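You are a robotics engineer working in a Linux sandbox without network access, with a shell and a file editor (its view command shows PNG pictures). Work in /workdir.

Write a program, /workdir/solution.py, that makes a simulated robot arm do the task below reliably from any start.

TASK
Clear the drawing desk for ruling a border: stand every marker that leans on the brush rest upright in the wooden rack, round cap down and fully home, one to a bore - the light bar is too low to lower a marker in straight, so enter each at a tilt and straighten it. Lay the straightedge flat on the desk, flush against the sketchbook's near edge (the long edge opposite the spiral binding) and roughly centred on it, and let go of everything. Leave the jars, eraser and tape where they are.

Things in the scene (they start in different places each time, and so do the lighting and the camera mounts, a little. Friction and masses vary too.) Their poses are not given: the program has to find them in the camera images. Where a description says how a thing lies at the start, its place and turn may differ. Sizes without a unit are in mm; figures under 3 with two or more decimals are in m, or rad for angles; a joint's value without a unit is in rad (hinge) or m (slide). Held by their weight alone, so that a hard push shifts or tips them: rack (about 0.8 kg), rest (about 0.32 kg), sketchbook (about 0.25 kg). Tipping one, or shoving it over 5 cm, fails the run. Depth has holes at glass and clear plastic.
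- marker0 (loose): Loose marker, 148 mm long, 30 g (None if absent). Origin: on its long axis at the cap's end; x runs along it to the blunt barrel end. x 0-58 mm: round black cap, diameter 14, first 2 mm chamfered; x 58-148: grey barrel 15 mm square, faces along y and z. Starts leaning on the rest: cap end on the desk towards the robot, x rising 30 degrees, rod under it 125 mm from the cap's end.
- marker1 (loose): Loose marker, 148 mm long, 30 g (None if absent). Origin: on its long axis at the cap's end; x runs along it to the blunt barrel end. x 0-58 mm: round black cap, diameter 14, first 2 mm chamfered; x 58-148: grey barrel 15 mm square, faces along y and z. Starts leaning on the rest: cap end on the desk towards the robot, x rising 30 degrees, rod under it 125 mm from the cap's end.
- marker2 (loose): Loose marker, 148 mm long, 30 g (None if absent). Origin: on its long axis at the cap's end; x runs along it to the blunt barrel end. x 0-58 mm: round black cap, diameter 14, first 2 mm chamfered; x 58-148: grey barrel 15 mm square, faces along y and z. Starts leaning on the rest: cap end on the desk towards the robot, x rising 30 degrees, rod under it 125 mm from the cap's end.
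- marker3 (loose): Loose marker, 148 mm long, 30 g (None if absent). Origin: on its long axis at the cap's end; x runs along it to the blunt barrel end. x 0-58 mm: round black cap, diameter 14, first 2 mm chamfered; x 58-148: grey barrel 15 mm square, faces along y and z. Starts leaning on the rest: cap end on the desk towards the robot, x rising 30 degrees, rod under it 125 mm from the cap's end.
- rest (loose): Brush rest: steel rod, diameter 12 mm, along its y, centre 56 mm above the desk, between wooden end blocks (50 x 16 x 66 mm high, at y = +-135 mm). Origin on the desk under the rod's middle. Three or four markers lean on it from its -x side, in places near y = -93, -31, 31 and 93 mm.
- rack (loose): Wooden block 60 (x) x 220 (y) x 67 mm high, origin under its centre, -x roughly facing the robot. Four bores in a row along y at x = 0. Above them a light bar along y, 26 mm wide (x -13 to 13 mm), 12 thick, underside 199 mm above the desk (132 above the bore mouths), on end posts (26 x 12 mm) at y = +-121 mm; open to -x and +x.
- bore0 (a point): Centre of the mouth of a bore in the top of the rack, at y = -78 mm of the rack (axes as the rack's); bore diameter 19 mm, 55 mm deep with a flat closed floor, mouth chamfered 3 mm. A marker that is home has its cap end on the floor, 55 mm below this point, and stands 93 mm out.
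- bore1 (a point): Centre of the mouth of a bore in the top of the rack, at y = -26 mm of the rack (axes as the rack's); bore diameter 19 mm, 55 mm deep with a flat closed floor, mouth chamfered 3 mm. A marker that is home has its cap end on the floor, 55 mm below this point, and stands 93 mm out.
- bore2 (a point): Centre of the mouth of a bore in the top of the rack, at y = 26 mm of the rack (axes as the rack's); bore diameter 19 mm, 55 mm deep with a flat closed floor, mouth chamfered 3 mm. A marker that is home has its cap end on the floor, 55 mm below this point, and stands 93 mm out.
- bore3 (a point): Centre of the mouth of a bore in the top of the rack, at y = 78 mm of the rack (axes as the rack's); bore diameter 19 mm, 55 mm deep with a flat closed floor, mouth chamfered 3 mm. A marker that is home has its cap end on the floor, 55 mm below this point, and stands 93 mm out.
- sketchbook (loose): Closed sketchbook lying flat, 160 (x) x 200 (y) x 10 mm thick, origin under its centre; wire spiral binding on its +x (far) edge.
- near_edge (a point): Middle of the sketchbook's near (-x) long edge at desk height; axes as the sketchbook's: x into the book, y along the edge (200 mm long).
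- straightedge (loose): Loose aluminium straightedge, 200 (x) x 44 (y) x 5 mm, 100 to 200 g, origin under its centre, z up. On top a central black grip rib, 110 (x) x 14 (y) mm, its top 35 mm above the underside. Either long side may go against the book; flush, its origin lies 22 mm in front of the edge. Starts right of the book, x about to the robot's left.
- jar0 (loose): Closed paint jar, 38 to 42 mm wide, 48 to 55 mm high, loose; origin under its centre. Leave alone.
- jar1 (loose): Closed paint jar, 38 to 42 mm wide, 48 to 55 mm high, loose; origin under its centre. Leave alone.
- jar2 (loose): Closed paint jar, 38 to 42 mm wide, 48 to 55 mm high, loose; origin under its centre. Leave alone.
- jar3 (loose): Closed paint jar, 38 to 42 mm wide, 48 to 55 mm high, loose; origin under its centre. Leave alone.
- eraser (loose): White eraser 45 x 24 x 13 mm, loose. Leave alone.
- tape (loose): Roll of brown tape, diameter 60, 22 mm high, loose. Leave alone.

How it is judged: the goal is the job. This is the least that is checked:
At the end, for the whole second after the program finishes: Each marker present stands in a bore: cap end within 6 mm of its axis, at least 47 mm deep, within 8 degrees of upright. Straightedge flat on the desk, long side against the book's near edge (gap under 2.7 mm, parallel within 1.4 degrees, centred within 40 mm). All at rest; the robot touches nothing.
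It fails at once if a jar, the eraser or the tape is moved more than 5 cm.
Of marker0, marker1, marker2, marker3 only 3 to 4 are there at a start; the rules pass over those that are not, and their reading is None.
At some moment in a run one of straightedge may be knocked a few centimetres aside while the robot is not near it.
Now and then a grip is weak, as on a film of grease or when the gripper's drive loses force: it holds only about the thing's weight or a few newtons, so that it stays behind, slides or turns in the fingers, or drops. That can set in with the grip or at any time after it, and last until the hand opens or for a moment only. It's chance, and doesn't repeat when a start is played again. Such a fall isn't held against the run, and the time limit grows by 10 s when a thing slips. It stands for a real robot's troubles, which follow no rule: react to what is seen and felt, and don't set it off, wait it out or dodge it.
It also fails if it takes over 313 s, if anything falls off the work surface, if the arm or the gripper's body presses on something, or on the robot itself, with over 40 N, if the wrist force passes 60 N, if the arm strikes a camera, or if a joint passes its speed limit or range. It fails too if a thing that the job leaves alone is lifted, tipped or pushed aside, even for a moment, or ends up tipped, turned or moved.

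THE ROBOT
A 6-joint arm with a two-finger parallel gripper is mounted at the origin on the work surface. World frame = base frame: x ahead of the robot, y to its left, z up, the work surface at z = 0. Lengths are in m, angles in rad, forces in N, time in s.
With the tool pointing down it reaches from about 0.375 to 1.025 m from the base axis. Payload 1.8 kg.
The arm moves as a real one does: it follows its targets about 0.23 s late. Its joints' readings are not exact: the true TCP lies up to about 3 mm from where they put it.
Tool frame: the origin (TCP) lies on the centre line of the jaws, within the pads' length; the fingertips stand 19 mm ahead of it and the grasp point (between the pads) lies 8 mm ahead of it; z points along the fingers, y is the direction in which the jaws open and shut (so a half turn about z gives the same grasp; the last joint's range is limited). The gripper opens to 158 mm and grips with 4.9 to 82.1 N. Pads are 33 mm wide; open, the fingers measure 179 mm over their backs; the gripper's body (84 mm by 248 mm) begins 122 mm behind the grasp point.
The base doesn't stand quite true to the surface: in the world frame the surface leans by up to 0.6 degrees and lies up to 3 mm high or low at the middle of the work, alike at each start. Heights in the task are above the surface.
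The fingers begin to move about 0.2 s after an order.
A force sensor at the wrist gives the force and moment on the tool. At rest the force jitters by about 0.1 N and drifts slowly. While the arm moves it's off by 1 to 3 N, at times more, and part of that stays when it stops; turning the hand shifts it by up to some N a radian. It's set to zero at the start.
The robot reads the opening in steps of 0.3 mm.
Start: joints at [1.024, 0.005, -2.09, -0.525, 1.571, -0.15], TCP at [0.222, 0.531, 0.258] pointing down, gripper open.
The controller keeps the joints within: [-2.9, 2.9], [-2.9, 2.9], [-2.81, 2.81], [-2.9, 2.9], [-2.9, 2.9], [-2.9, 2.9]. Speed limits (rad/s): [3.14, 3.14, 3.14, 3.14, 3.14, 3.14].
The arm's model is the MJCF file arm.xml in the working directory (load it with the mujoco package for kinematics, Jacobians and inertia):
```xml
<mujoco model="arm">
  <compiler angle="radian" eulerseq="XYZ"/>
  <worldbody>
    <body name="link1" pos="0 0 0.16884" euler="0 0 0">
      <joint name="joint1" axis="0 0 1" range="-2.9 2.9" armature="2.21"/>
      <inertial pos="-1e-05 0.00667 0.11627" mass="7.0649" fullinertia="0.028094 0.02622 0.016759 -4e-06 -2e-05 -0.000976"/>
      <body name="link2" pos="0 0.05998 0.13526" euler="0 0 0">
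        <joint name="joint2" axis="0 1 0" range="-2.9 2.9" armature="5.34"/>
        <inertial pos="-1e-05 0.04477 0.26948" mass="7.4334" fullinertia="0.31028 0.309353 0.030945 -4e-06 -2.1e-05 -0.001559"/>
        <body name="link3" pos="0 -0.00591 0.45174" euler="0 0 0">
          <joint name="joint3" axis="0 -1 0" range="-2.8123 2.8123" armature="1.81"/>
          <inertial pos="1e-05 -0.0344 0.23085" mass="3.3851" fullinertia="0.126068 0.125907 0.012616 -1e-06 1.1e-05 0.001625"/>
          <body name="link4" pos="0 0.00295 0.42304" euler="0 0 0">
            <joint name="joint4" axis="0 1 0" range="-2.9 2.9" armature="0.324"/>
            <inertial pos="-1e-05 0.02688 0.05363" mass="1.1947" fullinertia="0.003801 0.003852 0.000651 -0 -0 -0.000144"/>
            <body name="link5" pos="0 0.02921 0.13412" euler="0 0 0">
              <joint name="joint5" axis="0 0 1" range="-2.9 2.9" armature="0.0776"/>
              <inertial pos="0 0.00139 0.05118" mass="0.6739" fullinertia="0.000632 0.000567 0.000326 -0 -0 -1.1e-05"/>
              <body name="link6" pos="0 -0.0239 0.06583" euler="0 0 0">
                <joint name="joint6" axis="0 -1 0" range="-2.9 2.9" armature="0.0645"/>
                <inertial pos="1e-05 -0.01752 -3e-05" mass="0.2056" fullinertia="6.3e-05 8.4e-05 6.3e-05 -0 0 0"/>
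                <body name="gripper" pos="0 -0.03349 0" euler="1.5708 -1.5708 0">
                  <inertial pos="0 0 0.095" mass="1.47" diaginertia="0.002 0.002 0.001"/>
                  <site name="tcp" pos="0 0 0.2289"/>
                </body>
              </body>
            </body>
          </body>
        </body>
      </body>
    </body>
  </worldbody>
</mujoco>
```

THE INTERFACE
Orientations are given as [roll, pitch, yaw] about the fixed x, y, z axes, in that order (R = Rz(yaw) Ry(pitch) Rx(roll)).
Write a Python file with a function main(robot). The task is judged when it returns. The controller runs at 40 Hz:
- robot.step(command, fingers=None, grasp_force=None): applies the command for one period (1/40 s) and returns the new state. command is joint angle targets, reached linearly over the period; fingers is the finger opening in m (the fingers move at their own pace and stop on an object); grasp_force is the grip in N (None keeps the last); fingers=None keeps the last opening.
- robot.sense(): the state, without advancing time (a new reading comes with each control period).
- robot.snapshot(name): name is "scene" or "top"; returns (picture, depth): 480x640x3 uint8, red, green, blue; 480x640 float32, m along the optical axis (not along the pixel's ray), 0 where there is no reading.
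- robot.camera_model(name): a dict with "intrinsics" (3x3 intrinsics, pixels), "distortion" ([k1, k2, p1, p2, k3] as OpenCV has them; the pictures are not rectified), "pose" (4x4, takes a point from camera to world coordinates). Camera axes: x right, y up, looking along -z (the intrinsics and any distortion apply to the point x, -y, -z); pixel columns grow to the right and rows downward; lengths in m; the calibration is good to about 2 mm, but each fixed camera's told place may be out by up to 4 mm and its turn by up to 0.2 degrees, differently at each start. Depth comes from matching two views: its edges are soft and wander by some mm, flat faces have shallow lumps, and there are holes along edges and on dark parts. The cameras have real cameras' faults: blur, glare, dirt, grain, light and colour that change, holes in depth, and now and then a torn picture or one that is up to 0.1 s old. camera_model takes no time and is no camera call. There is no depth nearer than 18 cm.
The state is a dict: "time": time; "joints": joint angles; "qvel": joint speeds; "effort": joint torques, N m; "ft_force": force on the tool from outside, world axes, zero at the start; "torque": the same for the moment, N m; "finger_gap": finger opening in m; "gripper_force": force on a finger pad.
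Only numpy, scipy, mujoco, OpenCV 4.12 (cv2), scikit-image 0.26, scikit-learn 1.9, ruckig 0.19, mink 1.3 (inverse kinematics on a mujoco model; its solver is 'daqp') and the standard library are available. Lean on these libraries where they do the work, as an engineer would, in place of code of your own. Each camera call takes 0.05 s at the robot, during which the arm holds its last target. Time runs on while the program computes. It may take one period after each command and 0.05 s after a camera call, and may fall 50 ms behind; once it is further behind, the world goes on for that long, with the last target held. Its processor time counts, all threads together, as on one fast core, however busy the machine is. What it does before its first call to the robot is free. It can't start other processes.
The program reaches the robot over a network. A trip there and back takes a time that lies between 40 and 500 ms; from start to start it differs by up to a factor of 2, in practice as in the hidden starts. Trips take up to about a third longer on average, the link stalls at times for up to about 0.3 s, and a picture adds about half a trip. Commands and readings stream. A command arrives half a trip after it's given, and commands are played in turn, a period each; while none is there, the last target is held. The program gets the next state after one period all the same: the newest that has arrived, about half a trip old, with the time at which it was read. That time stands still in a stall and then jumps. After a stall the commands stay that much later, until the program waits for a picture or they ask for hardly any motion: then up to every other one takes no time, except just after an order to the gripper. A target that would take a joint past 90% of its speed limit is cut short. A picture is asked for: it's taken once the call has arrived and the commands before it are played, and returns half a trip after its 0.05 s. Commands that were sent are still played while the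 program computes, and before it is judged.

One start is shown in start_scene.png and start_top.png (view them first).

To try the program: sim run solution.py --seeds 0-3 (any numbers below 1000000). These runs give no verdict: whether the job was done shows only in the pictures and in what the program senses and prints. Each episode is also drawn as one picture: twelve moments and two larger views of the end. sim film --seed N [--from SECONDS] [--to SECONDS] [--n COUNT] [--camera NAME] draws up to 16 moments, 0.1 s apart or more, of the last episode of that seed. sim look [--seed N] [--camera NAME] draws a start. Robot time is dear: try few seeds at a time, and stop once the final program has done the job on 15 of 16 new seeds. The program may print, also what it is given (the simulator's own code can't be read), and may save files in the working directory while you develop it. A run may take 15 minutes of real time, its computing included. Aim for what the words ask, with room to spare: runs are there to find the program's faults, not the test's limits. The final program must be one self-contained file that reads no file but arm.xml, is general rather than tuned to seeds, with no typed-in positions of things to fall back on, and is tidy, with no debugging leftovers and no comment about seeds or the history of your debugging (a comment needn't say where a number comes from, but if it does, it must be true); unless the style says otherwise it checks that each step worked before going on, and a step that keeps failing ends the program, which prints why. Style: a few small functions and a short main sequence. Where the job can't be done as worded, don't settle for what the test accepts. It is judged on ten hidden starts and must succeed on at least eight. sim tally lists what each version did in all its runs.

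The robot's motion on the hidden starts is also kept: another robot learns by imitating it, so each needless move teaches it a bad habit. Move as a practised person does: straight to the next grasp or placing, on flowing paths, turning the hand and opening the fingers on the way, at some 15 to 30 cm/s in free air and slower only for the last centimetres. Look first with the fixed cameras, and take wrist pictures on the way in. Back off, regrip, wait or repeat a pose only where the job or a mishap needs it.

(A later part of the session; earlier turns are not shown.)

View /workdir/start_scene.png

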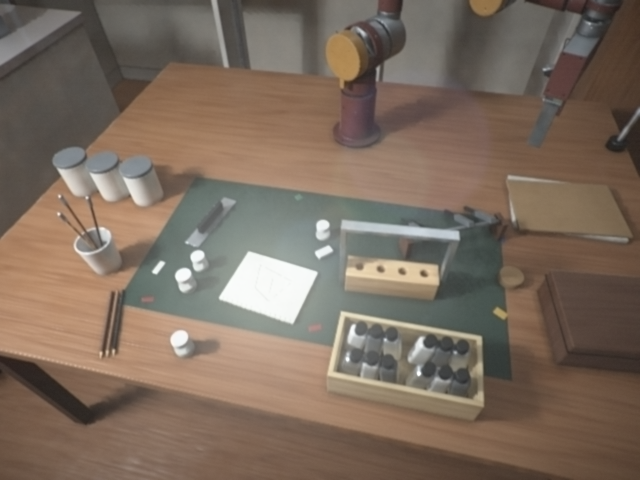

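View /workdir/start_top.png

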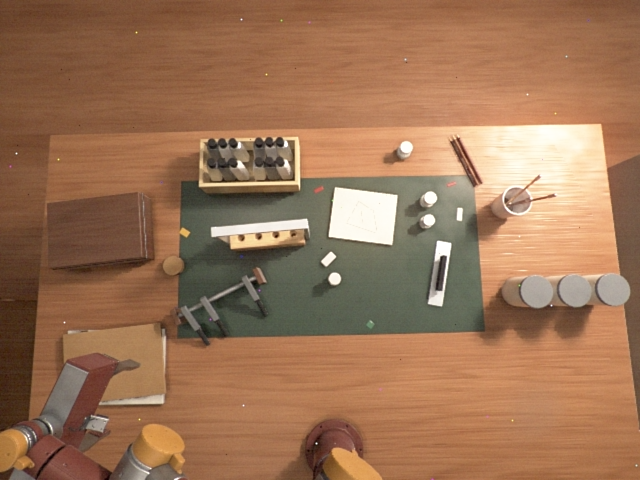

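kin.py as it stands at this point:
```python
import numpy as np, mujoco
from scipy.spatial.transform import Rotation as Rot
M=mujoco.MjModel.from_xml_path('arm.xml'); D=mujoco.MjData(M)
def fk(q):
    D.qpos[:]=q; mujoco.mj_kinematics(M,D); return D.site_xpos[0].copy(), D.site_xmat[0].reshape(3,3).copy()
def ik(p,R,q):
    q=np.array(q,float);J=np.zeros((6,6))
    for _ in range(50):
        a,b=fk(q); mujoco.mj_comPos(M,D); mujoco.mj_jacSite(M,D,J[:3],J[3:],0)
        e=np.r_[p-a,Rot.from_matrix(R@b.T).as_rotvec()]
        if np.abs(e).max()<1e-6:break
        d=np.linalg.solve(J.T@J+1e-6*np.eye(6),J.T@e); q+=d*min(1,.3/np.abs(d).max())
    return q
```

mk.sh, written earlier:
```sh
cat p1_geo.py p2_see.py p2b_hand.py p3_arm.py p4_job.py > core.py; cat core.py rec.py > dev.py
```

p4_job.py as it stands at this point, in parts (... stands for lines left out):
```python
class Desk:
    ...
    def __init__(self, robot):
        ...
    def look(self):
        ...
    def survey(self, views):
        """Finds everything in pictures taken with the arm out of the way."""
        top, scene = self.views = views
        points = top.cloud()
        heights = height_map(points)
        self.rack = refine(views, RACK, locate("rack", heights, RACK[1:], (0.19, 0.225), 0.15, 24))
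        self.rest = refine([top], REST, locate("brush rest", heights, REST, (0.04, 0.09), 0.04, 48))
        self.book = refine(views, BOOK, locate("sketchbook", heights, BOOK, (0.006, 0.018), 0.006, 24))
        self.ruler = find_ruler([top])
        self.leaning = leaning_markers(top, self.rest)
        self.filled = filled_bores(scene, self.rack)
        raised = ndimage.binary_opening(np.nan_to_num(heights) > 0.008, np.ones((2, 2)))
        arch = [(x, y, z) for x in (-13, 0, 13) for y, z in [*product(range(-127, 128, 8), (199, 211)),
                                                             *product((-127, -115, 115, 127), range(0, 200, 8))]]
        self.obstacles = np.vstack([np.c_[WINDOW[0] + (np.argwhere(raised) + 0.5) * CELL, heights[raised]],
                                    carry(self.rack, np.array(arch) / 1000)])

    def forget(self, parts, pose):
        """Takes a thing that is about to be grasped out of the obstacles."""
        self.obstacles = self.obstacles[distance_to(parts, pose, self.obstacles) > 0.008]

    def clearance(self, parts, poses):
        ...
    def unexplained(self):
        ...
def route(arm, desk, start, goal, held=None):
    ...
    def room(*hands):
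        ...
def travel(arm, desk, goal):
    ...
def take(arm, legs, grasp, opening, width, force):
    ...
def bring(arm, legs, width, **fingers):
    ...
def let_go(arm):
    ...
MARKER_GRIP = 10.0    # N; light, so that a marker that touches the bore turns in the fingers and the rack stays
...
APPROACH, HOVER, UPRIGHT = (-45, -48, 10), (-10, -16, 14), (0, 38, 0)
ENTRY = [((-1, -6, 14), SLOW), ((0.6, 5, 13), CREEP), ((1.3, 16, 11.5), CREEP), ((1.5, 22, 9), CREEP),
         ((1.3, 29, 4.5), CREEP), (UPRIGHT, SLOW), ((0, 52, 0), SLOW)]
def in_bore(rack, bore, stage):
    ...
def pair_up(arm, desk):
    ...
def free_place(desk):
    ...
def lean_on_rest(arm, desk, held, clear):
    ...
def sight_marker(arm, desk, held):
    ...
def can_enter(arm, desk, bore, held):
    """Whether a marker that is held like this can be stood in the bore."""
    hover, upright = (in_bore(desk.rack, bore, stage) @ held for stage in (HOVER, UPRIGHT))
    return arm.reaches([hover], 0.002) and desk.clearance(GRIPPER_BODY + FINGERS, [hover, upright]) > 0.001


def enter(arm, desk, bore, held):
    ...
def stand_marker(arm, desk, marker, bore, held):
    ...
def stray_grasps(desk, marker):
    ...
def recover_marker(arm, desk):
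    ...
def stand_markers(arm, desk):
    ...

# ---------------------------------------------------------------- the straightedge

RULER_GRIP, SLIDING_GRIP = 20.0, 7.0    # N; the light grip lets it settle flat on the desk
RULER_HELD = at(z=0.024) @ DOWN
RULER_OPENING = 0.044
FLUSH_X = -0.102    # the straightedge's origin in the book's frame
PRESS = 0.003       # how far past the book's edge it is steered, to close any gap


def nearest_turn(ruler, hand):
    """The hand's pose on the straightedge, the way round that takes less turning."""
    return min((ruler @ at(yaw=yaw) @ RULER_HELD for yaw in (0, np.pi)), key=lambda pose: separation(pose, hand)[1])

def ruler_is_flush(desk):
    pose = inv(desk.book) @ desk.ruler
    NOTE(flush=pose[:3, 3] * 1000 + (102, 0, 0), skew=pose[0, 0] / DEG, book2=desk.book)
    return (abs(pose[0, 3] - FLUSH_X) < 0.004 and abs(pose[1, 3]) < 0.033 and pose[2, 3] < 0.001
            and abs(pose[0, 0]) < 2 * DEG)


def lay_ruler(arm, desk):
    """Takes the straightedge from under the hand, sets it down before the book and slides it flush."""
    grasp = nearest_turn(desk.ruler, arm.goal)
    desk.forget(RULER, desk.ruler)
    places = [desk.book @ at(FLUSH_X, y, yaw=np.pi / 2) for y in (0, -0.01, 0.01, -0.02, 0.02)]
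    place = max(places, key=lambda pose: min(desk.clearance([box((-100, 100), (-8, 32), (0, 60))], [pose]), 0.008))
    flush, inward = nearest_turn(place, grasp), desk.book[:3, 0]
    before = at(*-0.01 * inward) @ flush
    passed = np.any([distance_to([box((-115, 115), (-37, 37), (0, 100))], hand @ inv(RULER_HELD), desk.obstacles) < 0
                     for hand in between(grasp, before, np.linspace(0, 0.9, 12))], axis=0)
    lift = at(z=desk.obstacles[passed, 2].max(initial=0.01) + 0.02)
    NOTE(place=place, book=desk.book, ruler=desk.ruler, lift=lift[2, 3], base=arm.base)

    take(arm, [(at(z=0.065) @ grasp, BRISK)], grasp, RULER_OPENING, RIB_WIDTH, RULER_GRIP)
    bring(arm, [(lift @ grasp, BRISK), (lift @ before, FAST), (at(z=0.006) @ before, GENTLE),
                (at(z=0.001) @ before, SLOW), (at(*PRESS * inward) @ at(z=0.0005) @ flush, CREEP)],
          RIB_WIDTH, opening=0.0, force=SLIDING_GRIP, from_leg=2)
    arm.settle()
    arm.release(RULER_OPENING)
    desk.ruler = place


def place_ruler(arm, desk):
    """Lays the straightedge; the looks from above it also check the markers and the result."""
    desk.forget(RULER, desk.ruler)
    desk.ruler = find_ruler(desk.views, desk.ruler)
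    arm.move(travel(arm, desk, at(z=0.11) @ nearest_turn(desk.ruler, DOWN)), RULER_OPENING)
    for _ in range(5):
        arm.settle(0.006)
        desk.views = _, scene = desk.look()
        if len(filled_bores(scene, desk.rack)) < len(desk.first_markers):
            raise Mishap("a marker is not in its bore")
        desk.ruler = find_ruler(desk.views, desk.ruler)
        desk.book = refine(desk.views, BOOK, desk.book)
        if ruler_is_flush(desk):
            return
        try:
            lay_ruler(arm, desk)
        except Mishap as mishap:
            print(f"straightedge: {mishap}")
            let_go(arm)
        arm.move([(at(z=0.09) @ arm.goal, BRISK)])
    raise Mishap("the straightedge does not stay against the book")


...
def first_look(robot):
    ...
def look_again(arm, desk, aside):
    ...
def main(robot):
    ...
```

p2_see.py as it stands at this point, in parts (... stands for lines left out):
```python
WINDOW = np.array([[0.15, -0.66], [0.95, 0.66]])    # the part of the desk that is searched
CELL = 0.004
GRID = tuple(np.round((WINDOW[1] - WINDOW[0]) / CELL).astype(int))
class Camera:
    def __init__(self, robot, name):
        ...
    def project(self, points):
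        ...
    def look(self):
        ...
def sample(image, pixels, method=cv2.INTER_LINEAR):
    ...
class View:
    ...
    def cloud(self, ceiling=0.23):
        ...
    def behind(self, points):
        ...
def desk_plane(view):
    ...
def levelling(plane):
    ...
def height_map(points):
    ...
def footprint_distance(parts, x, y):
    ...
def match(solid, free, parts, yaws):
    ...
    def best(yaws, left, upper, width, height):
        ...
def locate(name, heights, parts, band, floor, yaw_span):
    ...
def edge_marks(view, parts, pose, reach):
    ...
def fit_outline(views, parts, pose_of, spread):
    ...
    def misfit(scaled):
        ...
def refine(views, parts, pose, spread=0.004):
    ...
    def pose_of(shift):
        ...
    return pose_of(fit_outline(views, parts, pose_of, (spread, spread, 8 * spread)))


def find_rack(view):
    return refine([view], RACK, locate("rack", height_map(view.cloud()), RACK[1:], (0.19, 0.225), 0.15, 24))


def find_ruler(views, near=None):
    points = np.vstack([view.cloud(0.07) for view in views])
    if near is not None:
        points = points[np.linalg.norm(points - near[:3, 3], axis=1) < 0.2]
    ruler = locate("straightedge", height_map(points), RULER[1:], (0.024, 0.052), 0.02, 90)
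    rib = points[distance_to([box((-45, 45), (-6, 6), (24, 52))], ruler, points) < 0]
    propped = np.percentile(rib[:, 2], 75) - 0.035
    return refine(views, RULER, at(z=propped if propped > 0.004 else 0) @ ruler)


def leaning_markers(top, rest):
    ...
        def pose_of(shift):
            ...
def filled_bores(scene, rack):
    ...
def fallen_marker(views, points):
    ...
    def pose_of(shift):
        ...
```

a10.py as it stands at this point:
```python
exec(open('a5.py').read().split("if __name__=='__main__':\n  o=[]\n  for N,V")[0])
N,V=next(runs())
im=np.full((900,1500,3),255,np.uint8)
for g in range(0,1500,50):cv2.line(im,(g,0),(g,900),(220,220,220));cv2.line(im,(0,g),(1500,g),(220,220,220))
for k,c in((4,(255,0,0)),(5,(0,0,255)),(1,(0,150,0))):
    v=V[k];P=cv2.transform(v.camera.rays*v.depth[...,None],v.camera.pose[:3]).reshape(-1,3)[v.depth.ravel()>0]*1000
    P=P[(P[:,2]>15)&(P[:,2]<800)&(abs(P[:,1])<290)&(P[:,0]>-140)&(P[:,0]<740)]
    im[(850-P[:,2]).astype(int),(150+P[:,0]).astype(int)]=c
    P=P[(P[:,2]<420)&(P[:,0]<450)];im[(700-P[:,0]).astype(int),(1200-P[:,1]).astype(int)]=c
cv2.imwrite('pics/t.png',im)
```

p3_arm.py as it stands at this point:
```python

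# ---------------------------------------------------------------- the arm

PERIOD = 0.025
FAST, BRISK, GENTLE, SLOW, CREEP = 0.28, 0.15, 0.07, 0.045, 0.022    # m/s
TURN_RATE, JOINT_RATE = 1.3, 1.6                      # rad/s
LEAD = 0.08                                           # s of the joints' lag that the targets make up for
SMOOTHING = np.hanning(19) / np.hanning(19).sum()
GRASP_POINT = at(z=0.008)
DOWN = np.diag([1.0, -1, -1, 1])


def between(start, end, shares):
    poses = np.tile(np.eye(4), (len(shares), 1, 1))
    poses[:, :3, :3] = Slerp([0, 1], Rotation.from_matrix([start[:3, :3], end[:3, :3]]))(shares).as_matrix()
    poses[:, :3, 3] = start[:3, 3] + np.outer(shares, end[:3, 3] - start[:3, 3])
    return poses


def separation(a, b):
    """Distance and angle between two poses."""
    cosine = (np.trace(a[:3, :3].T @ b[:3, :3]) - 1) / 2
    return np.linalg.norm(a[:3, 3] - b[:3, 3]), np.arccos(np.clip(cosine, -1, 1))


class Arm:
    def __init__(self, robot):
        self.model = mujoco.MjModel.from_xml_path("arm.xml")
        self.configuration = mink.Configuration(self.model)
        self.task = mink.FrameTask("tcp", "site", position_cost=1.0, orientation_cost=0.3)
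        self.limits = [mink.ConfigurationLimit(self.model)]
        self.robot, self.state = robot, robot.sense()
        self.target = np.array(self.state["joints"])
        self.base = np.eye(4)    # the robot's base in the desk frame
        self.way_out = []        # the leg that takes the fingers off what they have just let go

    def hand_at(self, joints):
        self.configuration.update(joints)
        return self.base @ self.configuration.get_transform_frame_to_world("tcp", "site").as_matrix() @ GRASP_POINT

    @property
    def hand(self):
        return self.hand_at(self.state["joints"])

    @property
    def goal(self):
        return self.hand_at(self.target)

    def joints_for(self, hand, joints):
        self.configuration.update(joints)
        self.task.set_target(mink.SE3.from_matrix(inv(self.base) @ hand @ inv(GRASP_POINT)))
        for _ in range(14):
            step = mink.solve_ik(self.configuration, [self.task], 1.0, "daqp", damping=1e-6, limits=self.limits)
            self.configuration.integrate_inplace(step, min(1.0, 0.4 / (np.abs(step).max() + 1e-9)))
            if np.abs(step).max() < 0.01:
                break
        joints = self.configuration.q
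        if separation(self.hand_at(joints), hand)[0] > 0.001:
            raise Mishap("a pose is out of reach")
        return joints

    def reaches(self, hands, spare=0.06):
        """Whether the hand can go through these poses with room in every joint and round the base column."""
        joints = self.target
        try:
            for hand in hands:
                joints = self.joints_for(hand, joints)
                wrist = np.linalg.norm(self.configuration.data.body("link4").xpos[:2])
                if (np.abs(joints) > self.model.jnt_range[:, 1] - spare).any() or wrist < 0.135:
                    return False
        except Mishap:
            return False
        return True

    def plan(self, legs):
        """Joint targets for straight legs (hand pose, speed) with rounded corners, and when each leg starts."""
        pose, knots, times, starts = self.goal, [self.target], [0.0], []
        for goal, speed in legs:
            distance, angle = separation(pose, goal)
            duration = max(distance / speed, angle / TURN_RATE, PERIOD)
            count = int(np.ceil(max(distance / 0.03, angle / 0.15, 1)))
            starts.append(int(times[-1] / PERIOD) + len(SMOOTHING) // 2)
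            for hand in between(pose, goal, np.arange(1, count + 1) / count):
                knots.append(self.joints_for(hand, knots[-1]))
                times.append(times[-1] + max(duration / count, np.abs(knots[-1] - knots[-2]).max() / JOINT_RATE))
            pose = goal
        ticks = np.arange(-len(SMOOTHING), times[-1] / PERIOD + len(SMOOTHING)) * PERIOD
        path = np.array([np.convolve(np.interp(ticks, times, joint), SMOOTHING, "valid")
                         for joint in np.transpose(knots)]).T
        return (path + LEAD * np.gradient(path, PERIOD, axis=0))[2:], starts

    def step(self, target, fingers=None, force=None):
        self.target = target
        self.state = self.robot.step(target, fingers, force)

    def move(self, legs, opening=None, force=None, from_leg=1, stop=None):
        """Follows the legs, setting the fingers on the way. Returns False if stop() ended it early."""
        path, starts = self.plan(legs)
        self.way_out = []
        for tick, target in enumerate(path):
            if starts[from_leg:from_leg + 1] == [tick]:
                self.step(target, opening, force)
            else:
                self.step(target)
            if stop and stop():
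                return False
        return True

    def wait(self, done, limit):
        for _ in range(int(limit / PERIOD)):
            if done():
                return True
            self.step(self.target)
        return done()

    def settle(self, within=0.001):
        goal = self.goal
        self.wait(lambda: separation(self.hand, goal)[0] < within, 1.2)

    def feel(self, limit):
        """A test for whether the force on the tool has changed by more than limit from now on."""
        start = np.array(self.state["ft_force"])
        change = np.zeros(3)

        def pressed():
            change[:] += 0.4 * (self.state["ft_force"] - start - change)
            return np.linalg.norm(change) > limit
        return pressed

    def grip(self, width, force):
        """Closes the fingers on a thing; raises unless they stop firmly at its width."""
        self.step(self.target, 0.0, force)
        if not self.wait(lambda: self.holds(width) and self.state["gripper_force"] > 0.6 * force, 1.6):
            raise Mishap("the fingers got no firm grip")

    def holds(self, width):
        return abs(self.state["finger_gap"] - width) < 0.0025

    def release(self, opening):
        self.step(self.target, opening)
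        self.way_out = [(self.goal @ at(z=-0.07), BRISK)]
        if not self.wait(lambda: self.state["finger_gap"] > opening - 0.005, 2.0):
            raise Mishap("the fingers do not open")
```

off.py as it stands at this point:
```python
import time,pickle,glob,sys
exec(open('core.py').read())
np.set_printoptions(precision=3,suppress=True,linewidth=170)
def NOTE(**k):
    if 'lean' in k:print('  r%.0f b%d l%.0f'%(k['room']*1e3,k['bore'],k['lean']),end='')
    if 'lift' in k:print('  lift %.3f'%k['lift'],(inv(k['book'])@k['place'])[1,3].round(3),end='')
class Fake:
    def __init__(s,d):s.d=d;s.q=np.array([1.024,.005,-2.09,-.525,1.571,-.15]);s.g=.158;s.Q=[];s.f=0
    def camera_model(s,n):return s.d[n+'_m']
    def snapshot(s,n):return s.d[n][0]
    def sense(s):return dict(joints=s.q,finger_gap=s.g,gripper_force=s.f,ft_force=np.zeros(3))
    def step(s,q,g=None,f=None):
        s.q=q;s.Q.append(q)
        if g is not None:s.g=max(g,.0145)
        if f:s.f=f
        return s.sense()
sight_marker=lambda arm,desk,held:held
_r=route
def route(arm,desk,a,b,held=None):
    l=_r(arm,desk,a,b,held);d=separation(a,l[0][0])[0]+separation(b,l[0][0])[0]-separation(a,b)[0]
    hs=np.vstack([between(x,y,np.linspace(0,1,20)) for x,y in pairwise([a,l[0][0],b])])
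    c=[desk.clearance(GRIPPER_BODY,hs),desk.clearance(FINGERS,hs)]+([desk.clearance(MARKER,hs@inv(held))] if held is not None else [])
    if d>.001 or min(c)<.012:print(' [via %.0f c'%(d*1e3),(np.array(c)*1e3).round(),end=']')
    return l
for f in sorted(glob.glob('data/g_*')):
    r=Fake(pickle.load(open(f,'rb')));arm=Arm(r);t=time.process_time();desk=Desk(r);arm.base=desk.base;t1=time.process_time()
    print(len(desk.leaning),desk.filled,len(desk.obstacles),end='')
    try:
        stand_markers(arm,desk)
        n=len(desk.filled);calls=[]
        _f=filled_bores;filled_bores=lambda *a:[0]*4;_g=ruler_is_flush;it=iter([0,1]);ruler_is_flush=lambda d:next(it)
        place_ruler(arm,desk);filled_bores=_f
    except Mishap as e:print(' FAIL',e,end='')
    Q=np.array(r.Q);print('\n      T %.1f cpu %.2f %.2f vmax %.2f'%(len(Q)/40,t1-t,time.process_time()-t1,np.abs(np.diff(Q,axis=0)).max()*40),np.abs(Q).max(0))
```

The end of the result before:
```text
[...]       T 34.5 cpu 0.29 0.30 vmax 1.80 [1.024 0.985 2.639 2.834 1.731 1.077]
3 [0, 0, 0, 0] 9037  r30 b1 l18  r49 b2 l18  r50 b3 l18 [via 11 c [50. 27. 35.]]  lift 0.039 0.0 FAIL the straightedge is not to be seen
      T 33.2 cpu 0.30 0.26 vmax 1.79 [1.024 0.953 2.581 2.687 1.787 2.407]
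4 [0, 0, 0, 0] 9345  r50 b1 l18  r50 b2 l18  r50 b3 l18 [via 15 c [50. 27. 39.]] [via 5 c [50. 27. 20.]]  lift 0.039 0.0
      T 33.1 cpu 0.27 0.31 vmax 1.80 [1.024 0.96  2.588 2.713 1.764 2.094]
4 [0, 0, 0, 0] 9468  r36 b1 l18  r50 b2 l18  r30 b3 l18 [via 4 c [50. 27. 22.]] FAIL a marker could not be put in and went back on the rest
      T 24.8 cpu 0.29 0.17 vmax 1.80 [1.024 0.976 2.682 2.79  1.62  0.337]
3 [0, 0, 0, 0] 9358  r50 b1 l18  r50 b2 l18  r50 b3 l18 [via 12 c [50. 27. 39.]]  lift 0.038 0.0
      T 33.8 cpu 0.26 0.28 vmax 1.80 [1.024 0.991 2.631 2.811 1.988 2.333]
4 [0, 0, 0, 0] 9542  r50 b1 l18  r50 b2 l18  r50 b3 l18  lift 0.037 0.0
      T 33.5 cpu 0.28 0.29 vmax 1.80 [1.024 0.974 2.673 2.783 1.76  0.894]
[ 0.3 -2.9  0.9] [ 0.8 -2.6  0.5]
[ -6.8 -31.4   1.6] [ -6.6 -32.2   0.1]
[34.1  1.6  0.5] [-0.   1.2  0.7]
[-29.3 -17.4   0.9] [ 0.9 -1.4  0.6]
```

```bash
cd /workdir; python - <<'E'
s=open('p4_job.py').read()
s=s.replace('''    hover, upright = (in_bore(desk.rack, bore, stage) @ held for stage in (HOVER, UPRIGHT))
    return arm.reaches([hover], 0.002) and desk.clearance(GRIPPER_BODY + FINGERS, [hover, upright]) > 0.001
''','''    hover, upright = (in_bore(desk.rack, bore, stage) @ held for stage in (HOVER, UPRIGHT))
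    bar_edge = carry(desk.rack, [(-0.013, BORE_Y[bore], z) for z in (0.199, 0.211)])
    return (held[0, 3] > 0.062 and distance_to(GRIPPER_BODY + FINGERS, upright, bar_edge).min() > 0.004
            and arm.reaches([hover], 0.002))
''').replace("find_ruler(desk.views, desk.ruler)","find_ruler(desk.views)")
open('p4_job.py','w').write(s)
s=open('p2_see.py').read()
s=s.replace("def find_ruler(views, near=None):","def find_ruler(views):").replace('''    if near is not None:
        points = points[np.linalg.norm(points - near[:3, 3], axis=1) < 0.2]
''','')
open('p2_see.py','w').write(s)
E
sh mk.sh; cat > a12.py <<'E'
exec(open('ld2.py').read())
m0=match
def match(solid,free,parts,yaws):
    r=m0(solid,free,parts,yaws);s2=solid.copy();c=((r[0][:2,3]-WINDOW[0])/CELL).astype(int);s2[max(c[0]-25,0):c[0]+25,c[1]-25:c[1]+25]=0
    print('%.2f/%.2f'%(r[1],m0(s2,free,parts,yaws)[1]),end=' ');return r
for n in sys.argv[1:]:
    V,N,L=run(n);r0=find_ruler([V[0][0]])
    for v in V[-4:]:print(dd(r0,find_ruler(v)),end=' ')
    print()
E
python a12.py 468853 454028 463732 477006
```

```text
0.88/0.37 0.95/0.39 [ 0.7 -2.6  0.4] 0.92/0.44 [ 0.8 -2.6  0.5] 0.77/0.41 [ 0.3 -2.9  0.9] 0.74/0.44 [138.  119.1  72.9] 
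0.95/0.39 0.80/0.40 [-0.1  0.8  0.5] 0.83/0.38 [ -6.6 -32.2   0.1] 0.61/0.42 [ -6.9 -31.5   1.5] 0.91/0.40 [-21.1 199.9 107.8] 
0.95/0.41 0.89/0.46 [-0.   1.2  0.7] 0.48/0.47 [0.5 1.5 0.5] 0.84/0.46 [ 32.  196.5  79.6] 0.59/0.44 [ 41.8 230.   79.5] 
0.93/0.40 0.89/0.37 [ 0.9 -1.4  0.5] 0.83/0.43 [ 0.9 -1.4  0.6] 0.80/0.45 [-29.3 -17.4   0.8] 0.66/0.45 [-10.5 185.7 111.6]
```

```bash
cd /workdir; python - <<'E'
s=open('p2_see.py').read()
s=s.replace('''def find_ruler(views):
    points = np.vstack([view.cloud(0.07) for view in views])
    ruler = locate("straightedge", height_map(points), RULER[1:], (0.024, 0.052), 0.02, 90)
''','''def find_ruler(views, others=np.empty((0, 3))):
    """The straightedge's pose, by its rib; others are points of things known not to be it."""
    points = np.vstack([view.cloud(0.06) for view in views])
    elsewhere = ndimage.binary_dilation(height_map(others) > 0.018, iterations=5)
    heights = np.where(elsewhere, np.nan, height_map(points))
    ruler = locate("straightedge", heights, RULER[1:], (0.026, 0.06), 0.026, 90)
''')
open('p2_see.py','w').write(s)
s=open('p4_job.py').read()
s=s.replace("find_ruler(desk.views)","find_ruler(desk.views, desk.obstacles)")
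s=s.replace("    grasp = nearest_turn(desk.ruler, arm.goal)\n    desk.forget(RULER, desk.ruler)\n","    grasp = nearest_turn(desk.ruler, arm.goal)\n")
open('p4_job.py','w').write(s)
s=open('a12.py').read().replace("    for v in V[-4:]:print(dd(r0,find_ruler(v))","    P=V[0][0].cloud();P=P[(P[:,2]>.01)&(distance_to(RULER,r0,P)>.008)]\n    for v in V[-4:]:print(dd(r0,find_ruler(v,P))");open('a12.py','w').write(s)
E
sh mk.sh; python a12.py 468853 454028 463732 477006
cat > a13.py <<'E'
exec(open('a12.py').read().split("for n in")[0])
for f in sorted(glob.glob('data/g_*')):
    r=Fake(pickle.load(open(f,'rb')));v=Camera(r,'top').look();v.camera.pose=levelling(desk_plane(v))@v.camera.pose;print(find_ruler([v])[:3,3]*1000,end=' ')
E
python a13.py
```

```text
0.82/0.69 0.95/0.33 [ 0.7 -2.2  0.1] 0.92/0.17 [ 0.9 -2.4  0.2] 0.77/0.20 [ 0.6 -2.8  0.8] 0.93/0.14 [ 138.2  119.1 -107. ] 
0.92/0.64 0.85/0.22 [0.4 1.  0.7] 0.88/0.25 [ -6.2 -32.2   0.1] 0.80/0.07 [ -6.5 -31.5   1.6] 0.93/0.15 [-20.8 200.1 107.8] 
0.93/0.68 0.84/0.11 [0.1 1.3 0.8] 0.68/0.20 [0.6 1.5 0.4] 0.91/0.18 [ 32.3 196.5  79.8] 0.89/0.15 [ 42.  230.1  79.8] 
0.92/0.64 0.96/0.11 [ 0.9 -1.5  0.8] 0.96/0.28 [ 0.9 -1.5  0.8] 0.87/0.18 [-29.1 -17.7   0.8] 0.97/0.33 [-11.1 185.5 111.6] 
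0.92/0.64 [ 552.2 -354.4    0. ] 0.93/0.68 [ 487.9 -417.     0. ] 0.82/0.69 [ 498.9 -393.6    0. ] 0.92/0.64 [ 521.7 -379.5    0. ] 0.87/0.66 [ 463.9 -449.6    0. ] 0.88/0.66 [ 482.2 -453.7    0. ] 0.95/0.69 [ 394.5 -368.6    0. ] 0.84/0.72 [ 398.5 -466.9    0. ] 0.91/0.66 [ 556.3 -430.6    0. ] 0.87/0.66 [ 496.2 -401.4    0. ] 0.83/0.63 [ 509.4 -499.4    0. ] 0.90/0.72 [ 532.6 -406.3    0. ] 0.78/0.68 [ 483.6 -387.4    0. ] 0.87/0.71 [ 403.5 -459.4    0. ] 0.87/0.63 [ 476.1 -431.3    0. ] 0.85/0.66 [ 512.9 -453.7    0. ]
```

```bash
cd /workdir; python - <<'E'
s=open('p2_see.py').read().replace("others=np.empty((0, 3))","others");open('p2_see.py','w').write(s)
s=open('p4_job.py').read().replace("find_ruler([top])","find_ruler([top], points[points[:, 2] > 0.06])");open('p4_job.py','w').write(s)
E
sh mk.sh; cat > a13.py <<'E'
exec(open('a12.py').read().split("for n in")[0])
for f in sorted(glob.glob('data/g_*')):
    r=Fake(pickle.load(open(f,'rb')));d=Desk(r);d.forget(RULER,d.ruler);g=nearest_turn(d.ruler,DOWN)
    o=d.obstacles;o=o[(o[:,1]<-.5)&(o[:,0]<.56)]
    print(d.ruler[:3,3]*1000,d.clearance(GRIPPER_BODY,[g]),d.clearance(FINGERS,[g]),np.percentile(o[:,2],90),o[:,1].max())
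E
python a13.py
```

```text
0.82/0.16 0.83/0.17 0.82/0.16 0.72/0.58 0.91/0.18 0.92/0.40 [ 552.2 -354.4    0. ] 0.05 0.009908075587854573 0.12770527601242065 -0.534
0.81/0.17 0.77/0.15 0.81/0.17 0.74/0.57 0.93/0.13 0.93/0.48 [ 487.9 -417.     0. ] 0.016271592367051745 0.04143463526138409 0.126560777425766 -0.53
0.79/0.15 0.81/0.17 0.79/0.15 0.74/0.61 0.95/0.12 0.82/0.41 [ 498.9 -393.6    0. ] 0.023140142953482358 0.05 0.12689336240291596 -0.53
0.82/0.17 0.87/0.17 0.82/0.17 0.70/0.56 0.94/0.15 0.92/0.40 [ 521.7 -379.5    0. ] 0.043207903530922784 0.01076844176178228 0.1272587299346924 -0.526
0.86/0.18 0.81/0.17 0.86/0.18 0.70/0.56 0.93/0.14 0.87/0.38 [ 463.9 -449.6    0. ] 0.015828939437866202 0.00037404803897279904 0.12745002806186675 -0.53
0.83/0.19 0.85/0.18 0.83/0.19 0.78/0.53 0.94/0.10 0.88/0.42 [ 482.2 -453.7    0. ] 0.016300397276878348 0.05 0.1262497901916504 -0.534
0.84/0.17 0.84/0.18 0.84/0.17 0.72/0.54 0.91/0.14 0.95/0.45 [ 394.5 -368.6    0. ] 0.05 -0.0073230101615190495 0.1268371194601059 -0.534
0.80/0.18 0.84/0.17 0.80/0.18 0.75/0.58 0.89/0.10 0.84/0.40 [ 398.5 -466.9    0. ] 0.015019074643560696 0.03704085421020899 0.1276985675096512 -0.53
0.83/0.17 0.83/0.17 0.83/0.17 0.78/0.53 0.91/0.17 0.91/0.38 [ 556.3 -430.6    0. ] 0.05 0.04611980138503259 0.12868663370609285 -0.534
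0.84/0.17 0.79/0.15 0.84/0.17 0.72/0.56 0.91/0.12 0.87/0.51 [ 496.2 -401.4    0. ] 0.023758125510120263 0.013405176493851381 0.1268935739994049 -0.534
0.78/0.15 0.82/0.16 0.78/0.15 0.75/0.57 0.91/0.13 0.83/0.51 [ 509.4 -499.4    0. ] 0.016194122195243826 0.017534147016266075 0.12620124220848083 -0.53
0.83/0.17 0.81/0.17 0.83/0.17 0.75/0.51 0.92/0.10 0.90/0.59 [ 532.6 -406.3    0. ] 0.02550258405466645 0.024873599766120927 0.12729071378707885 -0.534
0.78/0.17 0.80/0.16 0.78/0.17 0.71/0.54 0.94/0.11 0.78/0.50 [ 483.6 -387.4    0. ] 0.025801141796608175 0.05 0.12661001980304717 -0.53
0.84/0.18 0.83/0.17 0.84/0.18 0.70/0.53 0.93/0.12 0.87/0.46 [ 403.5 -459.4    0. ] 0.017590032233121108 -0.007375976338982581 0.12649817764759064 -0.526
0.82/0.17 0.86/0.17 0.82/0.17 0.76/0.58 0.93/0.11 0.87/0.46 [ 476.1 -431.3    0. ] 0.015790583848953238 0.03849380423628036 0.1268454074859619 -0.53
0.82/0.17 0.81/0.16 0.82/0.17 0.77/0.63 0.90/0.12 0.85/0.48 [ 512.9 -453.7    0. ] 0.016109401088730612 0.03390301719893608 0.12721917033195496 -0.53
```

```bash
cd /workdir; python - <<'E'
s=open('p4_job.py').read()
s=s.replace('''        """Takes a thing that is about to be grasped out of the obstacles."""
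        self.obstacles = self.obstacles[distance_to(parts, pose, self.obstacles) > 0.008]
''','''        """Takes a thing that is about to be grasped out of the obstacles, with the blur round it."""
        whole = np.vstack(parts + [parts[0] - (0, 0, 0.03)])
        self.obstacles = self.obstacles[distance_to([whole], pose, self.obstacles) > 0.008]
''')
open('p4_job.py','w').write(s)
E
sh mk.sh; mv data/r_* data/old; sed 's/INJECT=None/INJECT=((1,),(1.5,3.0),(10,),0.022)/' dev.py > inj.py; sim run inj.py --seeds 4-7
```

```text
seed 4: ran (76.08 s, 1.79 s of it while the program computed)
  peaks (forces smoothed over 0.04 s; joint_speed as a share of its limit): {'wrist_N': 13.46, 'joint_speed': 0.52}
  printed:
    data/r_454713.pkl
    inject in 2.625 10
     t7.4 slip [-13.53   2.78  -2.29  18.76] solid -0.34 [65 68 65  9 49 28 31]
    what the hand carried slipped out of the fingers
     t11.8 stray [0.68 0.03 0.07] [-1.    0.03  0.01] 0
      rooms 49 [5.7 6.  6. ]
      grasp [82.  0.  8.] [-0.01  0.   -1.  ]
     t30.9 slip [-3.16  0.08 -0.63 -0.8 ] solid 0.72 [65 65 77 63 47 57 68]
    what the hand carried slipped out of the fingers
     t49.3 slip [-2.07 -0.76 -1.02 -0.41] solid 0.63 [66 75 63 55 46 62 73]
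     t59.2 slip [-2.42  1.7  -1.47 -0.32] solid 0.69 [62 60 71 59 48 33 55]
     t66.3 flush [  22.23 -227.13    0.  ] 56.78 book moved []
     t74.3 flush [-0.94  0.19  0.  ] -1.32 book moved [array([ 0.11, -0.76])]
    Done: the markers are in the rack and the straightedge lies against the book.
seed 5: ran (8.42 s, 0.38 s of it while the program computed)
  peaks (forces smoothed over 0.04 s; joint_speed as a share of its limit): {'wrist_N': 2.98, 'joint_speed': 0.51}
  printed:
    data/r_462864.pkl
    inject in 2.5 10
    what the hand carried slipped out of the fingers
    a pose is out of reach
    a pose is out of reach
    a pose is out of reach
    a pose is out of reach
    a pose is out of reach
    a pose is out of reach
    Giving up: the step above keeps failing.
seed 6: ran (8.15 s, 0.38 s of it while the program computed)
  peaks (forces smoothed over 0.04 s; joint_speed as a share of its limit): {'wrist_N': 3.63, 'joint_speed': 0.52}
  printed:
    data/r_490922.pkl
    inject in 2.15 10
    what the hand carried slipped out of the fingers
    a pose is out of reach
    a pose is out of reach
    a pose is out of reach
    a pose is out of reach
    a pose is out of reach
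    a pose is out of reach
    Giving up: the step above keeps failing.
seed 7: ran (12.62 s, 0.68 s of it while the program computed)
  peaks (forces smoothed over 0.04 s; joint_speed as a share of its limit): {'wrist_N': 3.2, 'joint_speed': 0.52}
  printed:
    data/r_451176.pkl
    inject in 2.8 10
     t6.8 slip [-37.13   0.17   8.69  -0.17] solid -0.13 [64 55 39  7 14  5 59]
    what the hand carried slipped out of the fingers
    Traceback (most recent call last):
      File "/workdir/inj.py", line 979, in main
        try: _main(_Rec(robot))
             ~~~~~^^^^^^^^^^^^^
      File "/workdir/inj.py", line 938, in main
        recover_marker(arm, desk)
        ~~~~~~~~~~~~~~^^^^^^^^^^^
      File "/workdir/inj.py", line 820, in recover_marker
        marker = fallen_marker(desk.views, desk.unexplained())
                                           ~~~~~~~~~~~~~~~~^^
      File "/workdir/inj.py", line 622, in unexplained
        keep = sample(new.astype(np.uint8), view.camera.project(points)[0][None], cv2.INTER_NEAREST)[0] > 0
               ~~~~~~^^^^^^^^^^^^^^^^^^^^^^^^^^^^^^^^^^^^^^^^^^^^^^^^^^^^^^^^^^^^^^^^^^^^^^^^^^^^^^^
      File "/workdir/inj.py", line 121, in sample
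        return cv2.remap(image, grid, None, method).reshape(pixels.shape[:-1] + image.shape[2:])
               ~~~~~~~~~^^^^^^^^^^^^^^^^^^^^^^^^^^^
    cv2.error: OpenCV(4.12.0) /io/opencv/modules/imgproc/src/imgwarp.cpp:1713: error: (-215:Assertion failed) dst.cols < SHRT_MAX && dst.rows < SHRT_MAX && src.cols < SHRT_MAX && src.rows < SHRT_MAX in function 'remap'
    
seed 4 drawn, picture: /workdir/pics/film_36_4.png
seed 5 drawn, picture: /workdir/pics/film_36_5.png
seed 6 drawn, picture: /workdir/pics/film_36_6.png
seed 7 drawn, picture: /workdir/pics/film_36_7.png
4 run
```

```bash
cd /workdir; wc -l p*_*.py core.py; cat > a14.py <<'E'
exec(open('ld2.py').read())
import kin
o=[]
for n in sys.argv[1:]:
    V,N,L=run(n);ks=[x for x in N if 'place' in x]
    if not ks:continue
    k=ks[-1];b=k['book']
    i=[j for j,e in enumerate(L) if e[0]=='step' and e[3]==SLIDING_GRIP][-1]
    if len(sys.argv)<4:
      for e in L[i:i+90:3]:
        if e[0]=='step':
            s=e[4];h=inv(b)@k['base']@np.r_[kin.fk(s['joints'])[0],1];print(round(s['time'],2),(h[:3]-[-.102,0,.032])*1000,s['ft_force']@b[:3,:3],s['finger_gap']*1000,round(s['gripper_force'],1))
    c=carry(b,[-.09,0,0]);o.append(np.hstack([draw(v,[],c,(48,20),8) for v in V[-1]]))
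cv2.imwrite('pics/t.png',np.vstack(o))
E
python a14.py 454713
```

View /workdir/pics/t.png

View /workdir/pics/film_36_4.png

```text
   83 p1_geo.py
  259 p2_see.py
   72 p2b_hand.py
  144 p3_arm.py
  389 p4_job.py
   33 p4_try.py
  947 core.py
 1927 total
70.2 [ -6.  -46.6  40.4] [-0.2 -0.7 -2.6] 13.878000000000002 20.0
70.28 [ -7.9 -32.2  40.2] [-0.2 -0.3 -2.6] 13.878000000000002 7.0
70.35 [ -9.5 -20.3  39.1] [-0.3  0.7 -2.2] 13.878000000000002 7.0
70.42 [-10.6 -12.2  36.8] [ 0.2  0.4 -2.6] 13.878000000000002 7.0
70.5 [-10.7  -8.7  35.1] [-0.2  1.2 -1. ] 13.878000000000002 7.0
70.58 [-10.   -7.7  31.4] [-0.2 -0.7 -1.6] 13.878000000000002 7.0
70.65 [-10.3  -5.6  25.5] [ 0.4 -0.2 -2.4] 13.878000000000002 7.0
70.72 [-10.6  -4.9  20.2] [ 0.1 -0.2 -1.9] 13.878000000000002 7.0
70.8 [-10.4  -4.7  15.4] [-0.  -0.6 -1.9] 13.878000000000002 7.0
70.88 [-10.2  -4.1  10.6] [ 0.1 -0.1 -2.4] 13.878000000000002 7.0
70.95 [-10.1  -3.1   6.5] [ 0.1 -0.6 -1.5] 13.878000000000002 7.0
71.03 [-9.1 -2.4  4.1] [ 0.1 -1.4 -0.9] 13.878000000000002 7.0
71.1 [-8.9 -2.4  3.2] [-5.   0.6 10.4] 13.878000000000002 7.0
71.17 [-8.9 -2.3  2.3] [-5.9 -2.1 10.2] 13.878000000000002 7.0
71.25 [-8.2 -1.8  1.6] [-7.1 -2.1 10.3] 13.878000000000002 7.0
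71.27 [-7.8 -1.8  1.6] [-7.1 -1.9 10.1] 13.878000000000002 7.0
71.4 [-4.8 -1.5  1.5] [-7.3 -0.2 10.7] 13.878000000000002 7.1
71.47 [-2.  -1.   1.5] [-2.6  0.1  5.8] 13.878000000000002 7.0
71.55 [-1.8 -1.   1.3] [-6.8  1.4 10. ] 13.878000000000002 7.0
71.62 [-0.4 -0.6  1.3] [-1.8 -0.6  2.7] 13.878000000000002 7.0
71.7 [ 0.3 -0.4  1.3] [-5.   2.5  8.9] 13.878000000000002 7.0
71.78 [ 0.3 -0.4  1.2] [-6.3  2.9 10.4] 13.878000000000002 7.0
71.85 [ 0.3 -0.4  1.2] [-6.7  2.7 10.3] 13.878000000000002 7.0
71.92 [ 0.3 -0.4  1.2] [-7.1  2.9 10.9] 13.878000000000002 7.0
72.0 [ 0.3 -0.4  1.2] [-7.1  2.9 11.1] 13.878000000000002 7.0
72.08 [ 0.3 -0.4  1.2] [-7.4  3.  11.2] 13.878000000000002 7.0
72.15 [ 0.3 -0.4  1.2] [-7.2  2.8 10.5] 13.878000000000002 7.0
72.22 [ 0.3 -0.4  1.2] [-7.1  2.9 10.4] 13.878000000000002 7.0
72.3 [ 0.3 -0.4  1.2] [-7.   2.7 10.5] 13.878000000000002 7.0
72.38 [ 0.3 -0.4  1.2] [-7.3  2.8 10.3] 13.878000000000002 7.0
```

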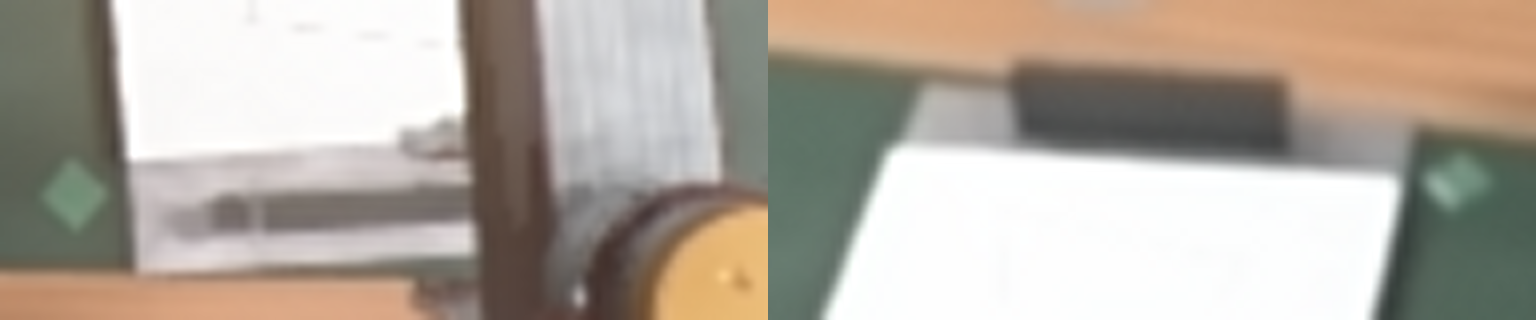

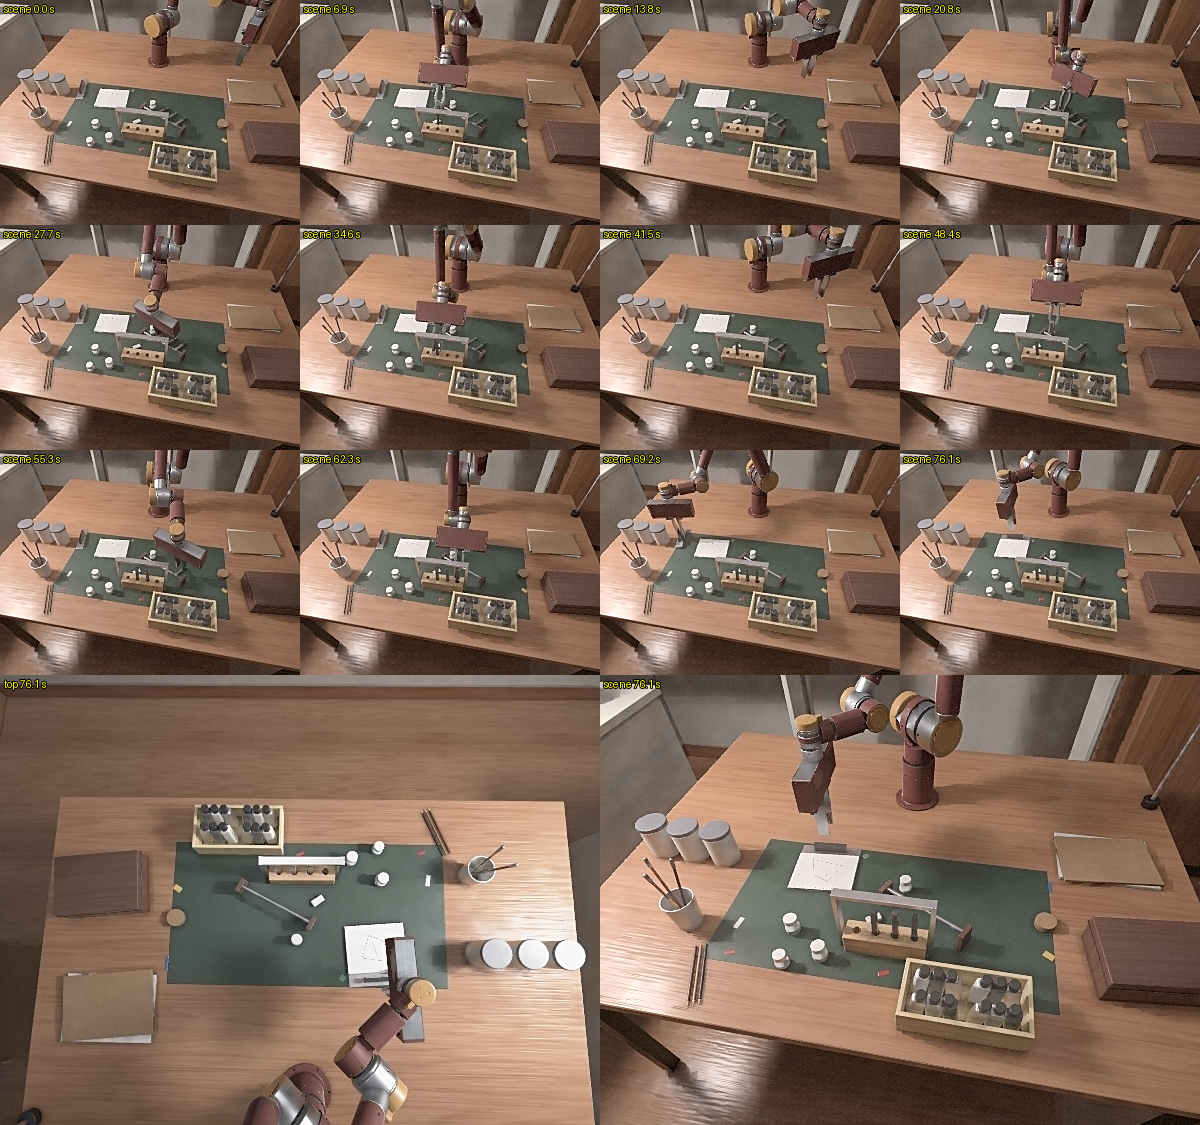

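```bash
cd /workdir; python - <<'E'
s=open('p4_job.py').read()
a=s.index("    bring(arm, [(lift @ grasp");b=s.index("    arm.release(RULER_OPENING)")
s=s[:a]+'''    unloaded = arm.state["ft_force"][2]
    pressed = at(*PRESS * inward) @ flush
    bring(arm, [(lift @ grasp, BRISK), (lift @ before, FAST), (at(z=0.0045) @ before, GENTLE),
                (at(z=0.004) @ pressed, CREEP)], RIB_WIDTH)
    arm.settle(0.001, 0.5)
    if arm.state["ft_force"][2] > unloaded + 2.5:    # it has sunk in the fingers and drags on the desk
        bring(arm, [(at(z=0.007) @ pressed, CREEP)], RIB_WIDTH)
    arm.settle(0.0008)
    bring(arm, [(at(z=-0.0025) @ arm.goal, CREEP)], RIB_WIDTH, opening=0.0, force=SETTING_GRIP, from_leg=0)
'''+s[b:]
s=s.replace("SLIDING_GRIP","SETTING_GRIP").replace("RULER_GRIP, SETTING_GRIP = 20.0, 7.0 ","RULER_GRIP, SETTING_GRIP = 18.0, 6.0 ").replace("PRESS = 0.003 ","PRESS = 0.004 ").replace("< 2 * DEG)","< 2.5 * DEG)")
s=s.replace('''            keep = sample(new.astype(np.uint8), view.camera.project(points)[0][None], cv2.INTER_NEAREST)[0] > 0
''','''            column, row = np.clip(view.camera.project(points)[0].round().astype(int), 0, (639, 479)).T
            keep = new[row, column]
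''')
open('p4_job.py','w').write(s)
s=open('p3_arm.py').read()
s=s.replace("def settle(self, within=0.001):","def settle(self, within=0.001, limit=1.2):").replace("< within, 1.2)","< within, limit)")
s=s.replace("orientation_cost=0.3","orientation_cost=0.03").replace("damping=1e-6","damping=1e-9")
s=s.replace('''        joints = self.configuration.q
        if separation(self.hand_at(joints), hand)[0] > 0.001:
''','''        joints = self.configuration.q
        distance, angle = separation(self.hand_at(joints), hand)
        if distance > 0.002 or angle > 12 * DEG:
''').replace('''    def joints_for(self, hand, joints):
''','''    def joints_for(self, hand, joints):
        """Inverse kinematics from nearby joints; at a joint's limit the hand's turn gives way, not its place."""
''').replace("mink.ConfigurationLimit(self.model)","mink.ConfigurationLimit(self.model, min_distance_from_limits=0.015)")
open('p3_arm.py','w').write(s)
s=open('p4_job.py').read().replace("arm.reaches([hover], 0.002)","arm.reaches([hover], 0.017)");open('p4_job.py','w').write(s)
E
sed -i 's/SLIDING_GRIP/SETTING_GRIP/; s/L\[i:i+90:3\]/L[i-80:i+40:3]/' a14.py; sh mk.sh
python - <<'E'
s=open('/workdir/off.py').read().replace("_f=filled_bores;filled_bores=lambda *a:[0]*4;","filled_bores=lambda *a:[0]*4;").replace(";filled_bores=_f","").replace("    r=Fake(","    filled_bores=_f;r=Fake(").replace("_r=route","_r=route;_f=filled_bores")
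s=s.replace("    except Mishap as e","""        T=len(r.Q)
        for b in range(4):
          for st in (HOVER,APPROACH,(1,10,12)):
            h=in_bore(desk.rack,b,st)@at(x=GRASP_ALONG)@pitched(-52*DEG)@DOWN
            if arm.reaches([h],.03):
                arm.target=arm.joints_for(h,arm.target);let_go(arm);arm.plan(travel(arm,desk,arm.hand_at(np.array([1.024,.005,-2.09,-.525,1.571,-.15]))))
    except Mishap as e""").replace("if d>.001 or min(c)<.012","if d>.04 or min(c)<.008")
open('/workdir/off.py','w').write(s)
E
OPENBLAS_NUM_THREADS=1 python off.py
```

```text
3 [] 9151  r41 b0 l18  r44 b1 l18  r47 b2 l18  lift 0.039 0.0
      T 34.1 cpu 0.32 0.71 vmax 67.05 [1.024 0.959 2.512 2.674 1.755 1.155]
4 [] 9640  r42 b0 l18  r28 b1 l18  r26 b2 l18  r25 b3 l18  lift 0.041 -0.01
      T 43.2 cpu 0.33 0.69 vmax 79.25 [1.024 0.945 2.519 2.661 1.749 2.129]
3 [] 9120  r50 b1 l18  r50 b2 l18  r50 b3 l18  lift 0.034 0.0
      T 33.9 cpu 0.30 0.91 vmax 84.21 [1.024 0.95  2.54  2.699 1.785 2.203]
4 [] 9175  r50 b0 l18  r49 b1 l18  r41 b2 l18  r40 b3 l18  lift 0.032 -0.0
      T 42.0 cpu 0.32 0.67 vmax 64.84 [1.024 0.958 2.531 2.656 1.879 1.24 ]
4 [] 9413  r27 b0 l18  r23 b1 l16  r23 b2 l16  r23 b3 l16  lift 0.031 0.0
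      T 43.3 cpu 0.32 0.68 vmax 69.59 [1.024 1.004 2.604 2.826 1.886 0.912]
3 [] 9318  r50 b1 l18  r50 b2 l18  r50 b3 l18  lift 0.036 0.0
      T 34.0 cpu 0.32 0.64 vmax 63.94 [1.024 0.953 2.516 2.678 1.788 0.808]
3 [] 9240  r33 b1 l22  r38 b2 l22  r50 b3 l22 [via 49 c [41.  8.]] [via 80 c [50. 20. 39.]]  lift 0.030 0.0 FAIL a pose is out of reach
      T 34.5 cpu 0.32 0.69 vmax 74.27 [1.024 0.934 2.723 2.816 1.979 0.908]
3 [] 9435  r25 b1 l18  r27 b2 l18  r27 b3 l18  lift 0.037 0.0
      T 34.8 cpu 0.31 0.63 vmax 89.25 [1.024 0.948 2.638 2.629 1.834 2.48 ]
3 [] 9127  r50 b1 l18  r50 b2 l18  r50 b3 l18  lift 0.038 0.0
      T 34.5 cpu 0.30 0.58 vmax 71.35 [1.024 0.958 2.677 2.654 1.87  2.045]
4 [] 9514  r21 b3 l18  r29 b0 l20  r43 b1 l20  r48 b2 l20  lift 0.038 0.0 FAIL a pose is out of reach
      T 42.8 cpu 0.31 0.50 vmax 76.79 [1.024 0.987 2.69  2.833 1.784 2.103]
3 [] 9321  r31 b1 l18  r29 b2 l18  r30 b3 l18  lift 0.032 0.0
      T 35.3 cpu 0.29 0.57 vmax 72.30 [1.024 0.985 2.639 2.834 1.746 1.077]
3 [] 9037  r30 b1 l18  r49 b2 l18  r50 b3 l18  lift 0.039 0.0
      T 34.1 cpu 0.31 0.61 vmax 87.23 [1.024 0.953 2.58  2.687 1.807 2.407]
4 [] 9345  r50 b0 l18  r50 b1 l18  r50 b2 l18  r50 b3 l18  lift 0.039 0.0
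      T 42.9 cpu 0.29 0.70 vmax 78.46 [1.024 0.961 2.605 2.722 1.766 2.094]
4 [] 9468  r21 b3 l12  r30 b0 l20  r50 b1 l18  r30 b2 l18  lift 0.035 -0.02
      T 43.4 cpu 0.31 0.66 vmax 81.07 [1.024 1.04  2.728 2.803 1.768 1.975]
3 [] 9358  r50 b1 l18  r50 b2 l18  r50 b3 l18  lift 0.038 0.0
      T 34.6 cpu 0.31 0.64 vmax 76.18 [1.024 0.991 2.631 2.811 2.033 2.333]
4 [] 9542  r50 b0 l18  r50 b1 l18  r50 b2 l18  r50 b3 l18  lift 0.037 0.0
      T 43.3 cpu 0.31 0.61 vmax 68.58 [1.024 0.978 2.672 2.799 1.726 0.896]
```

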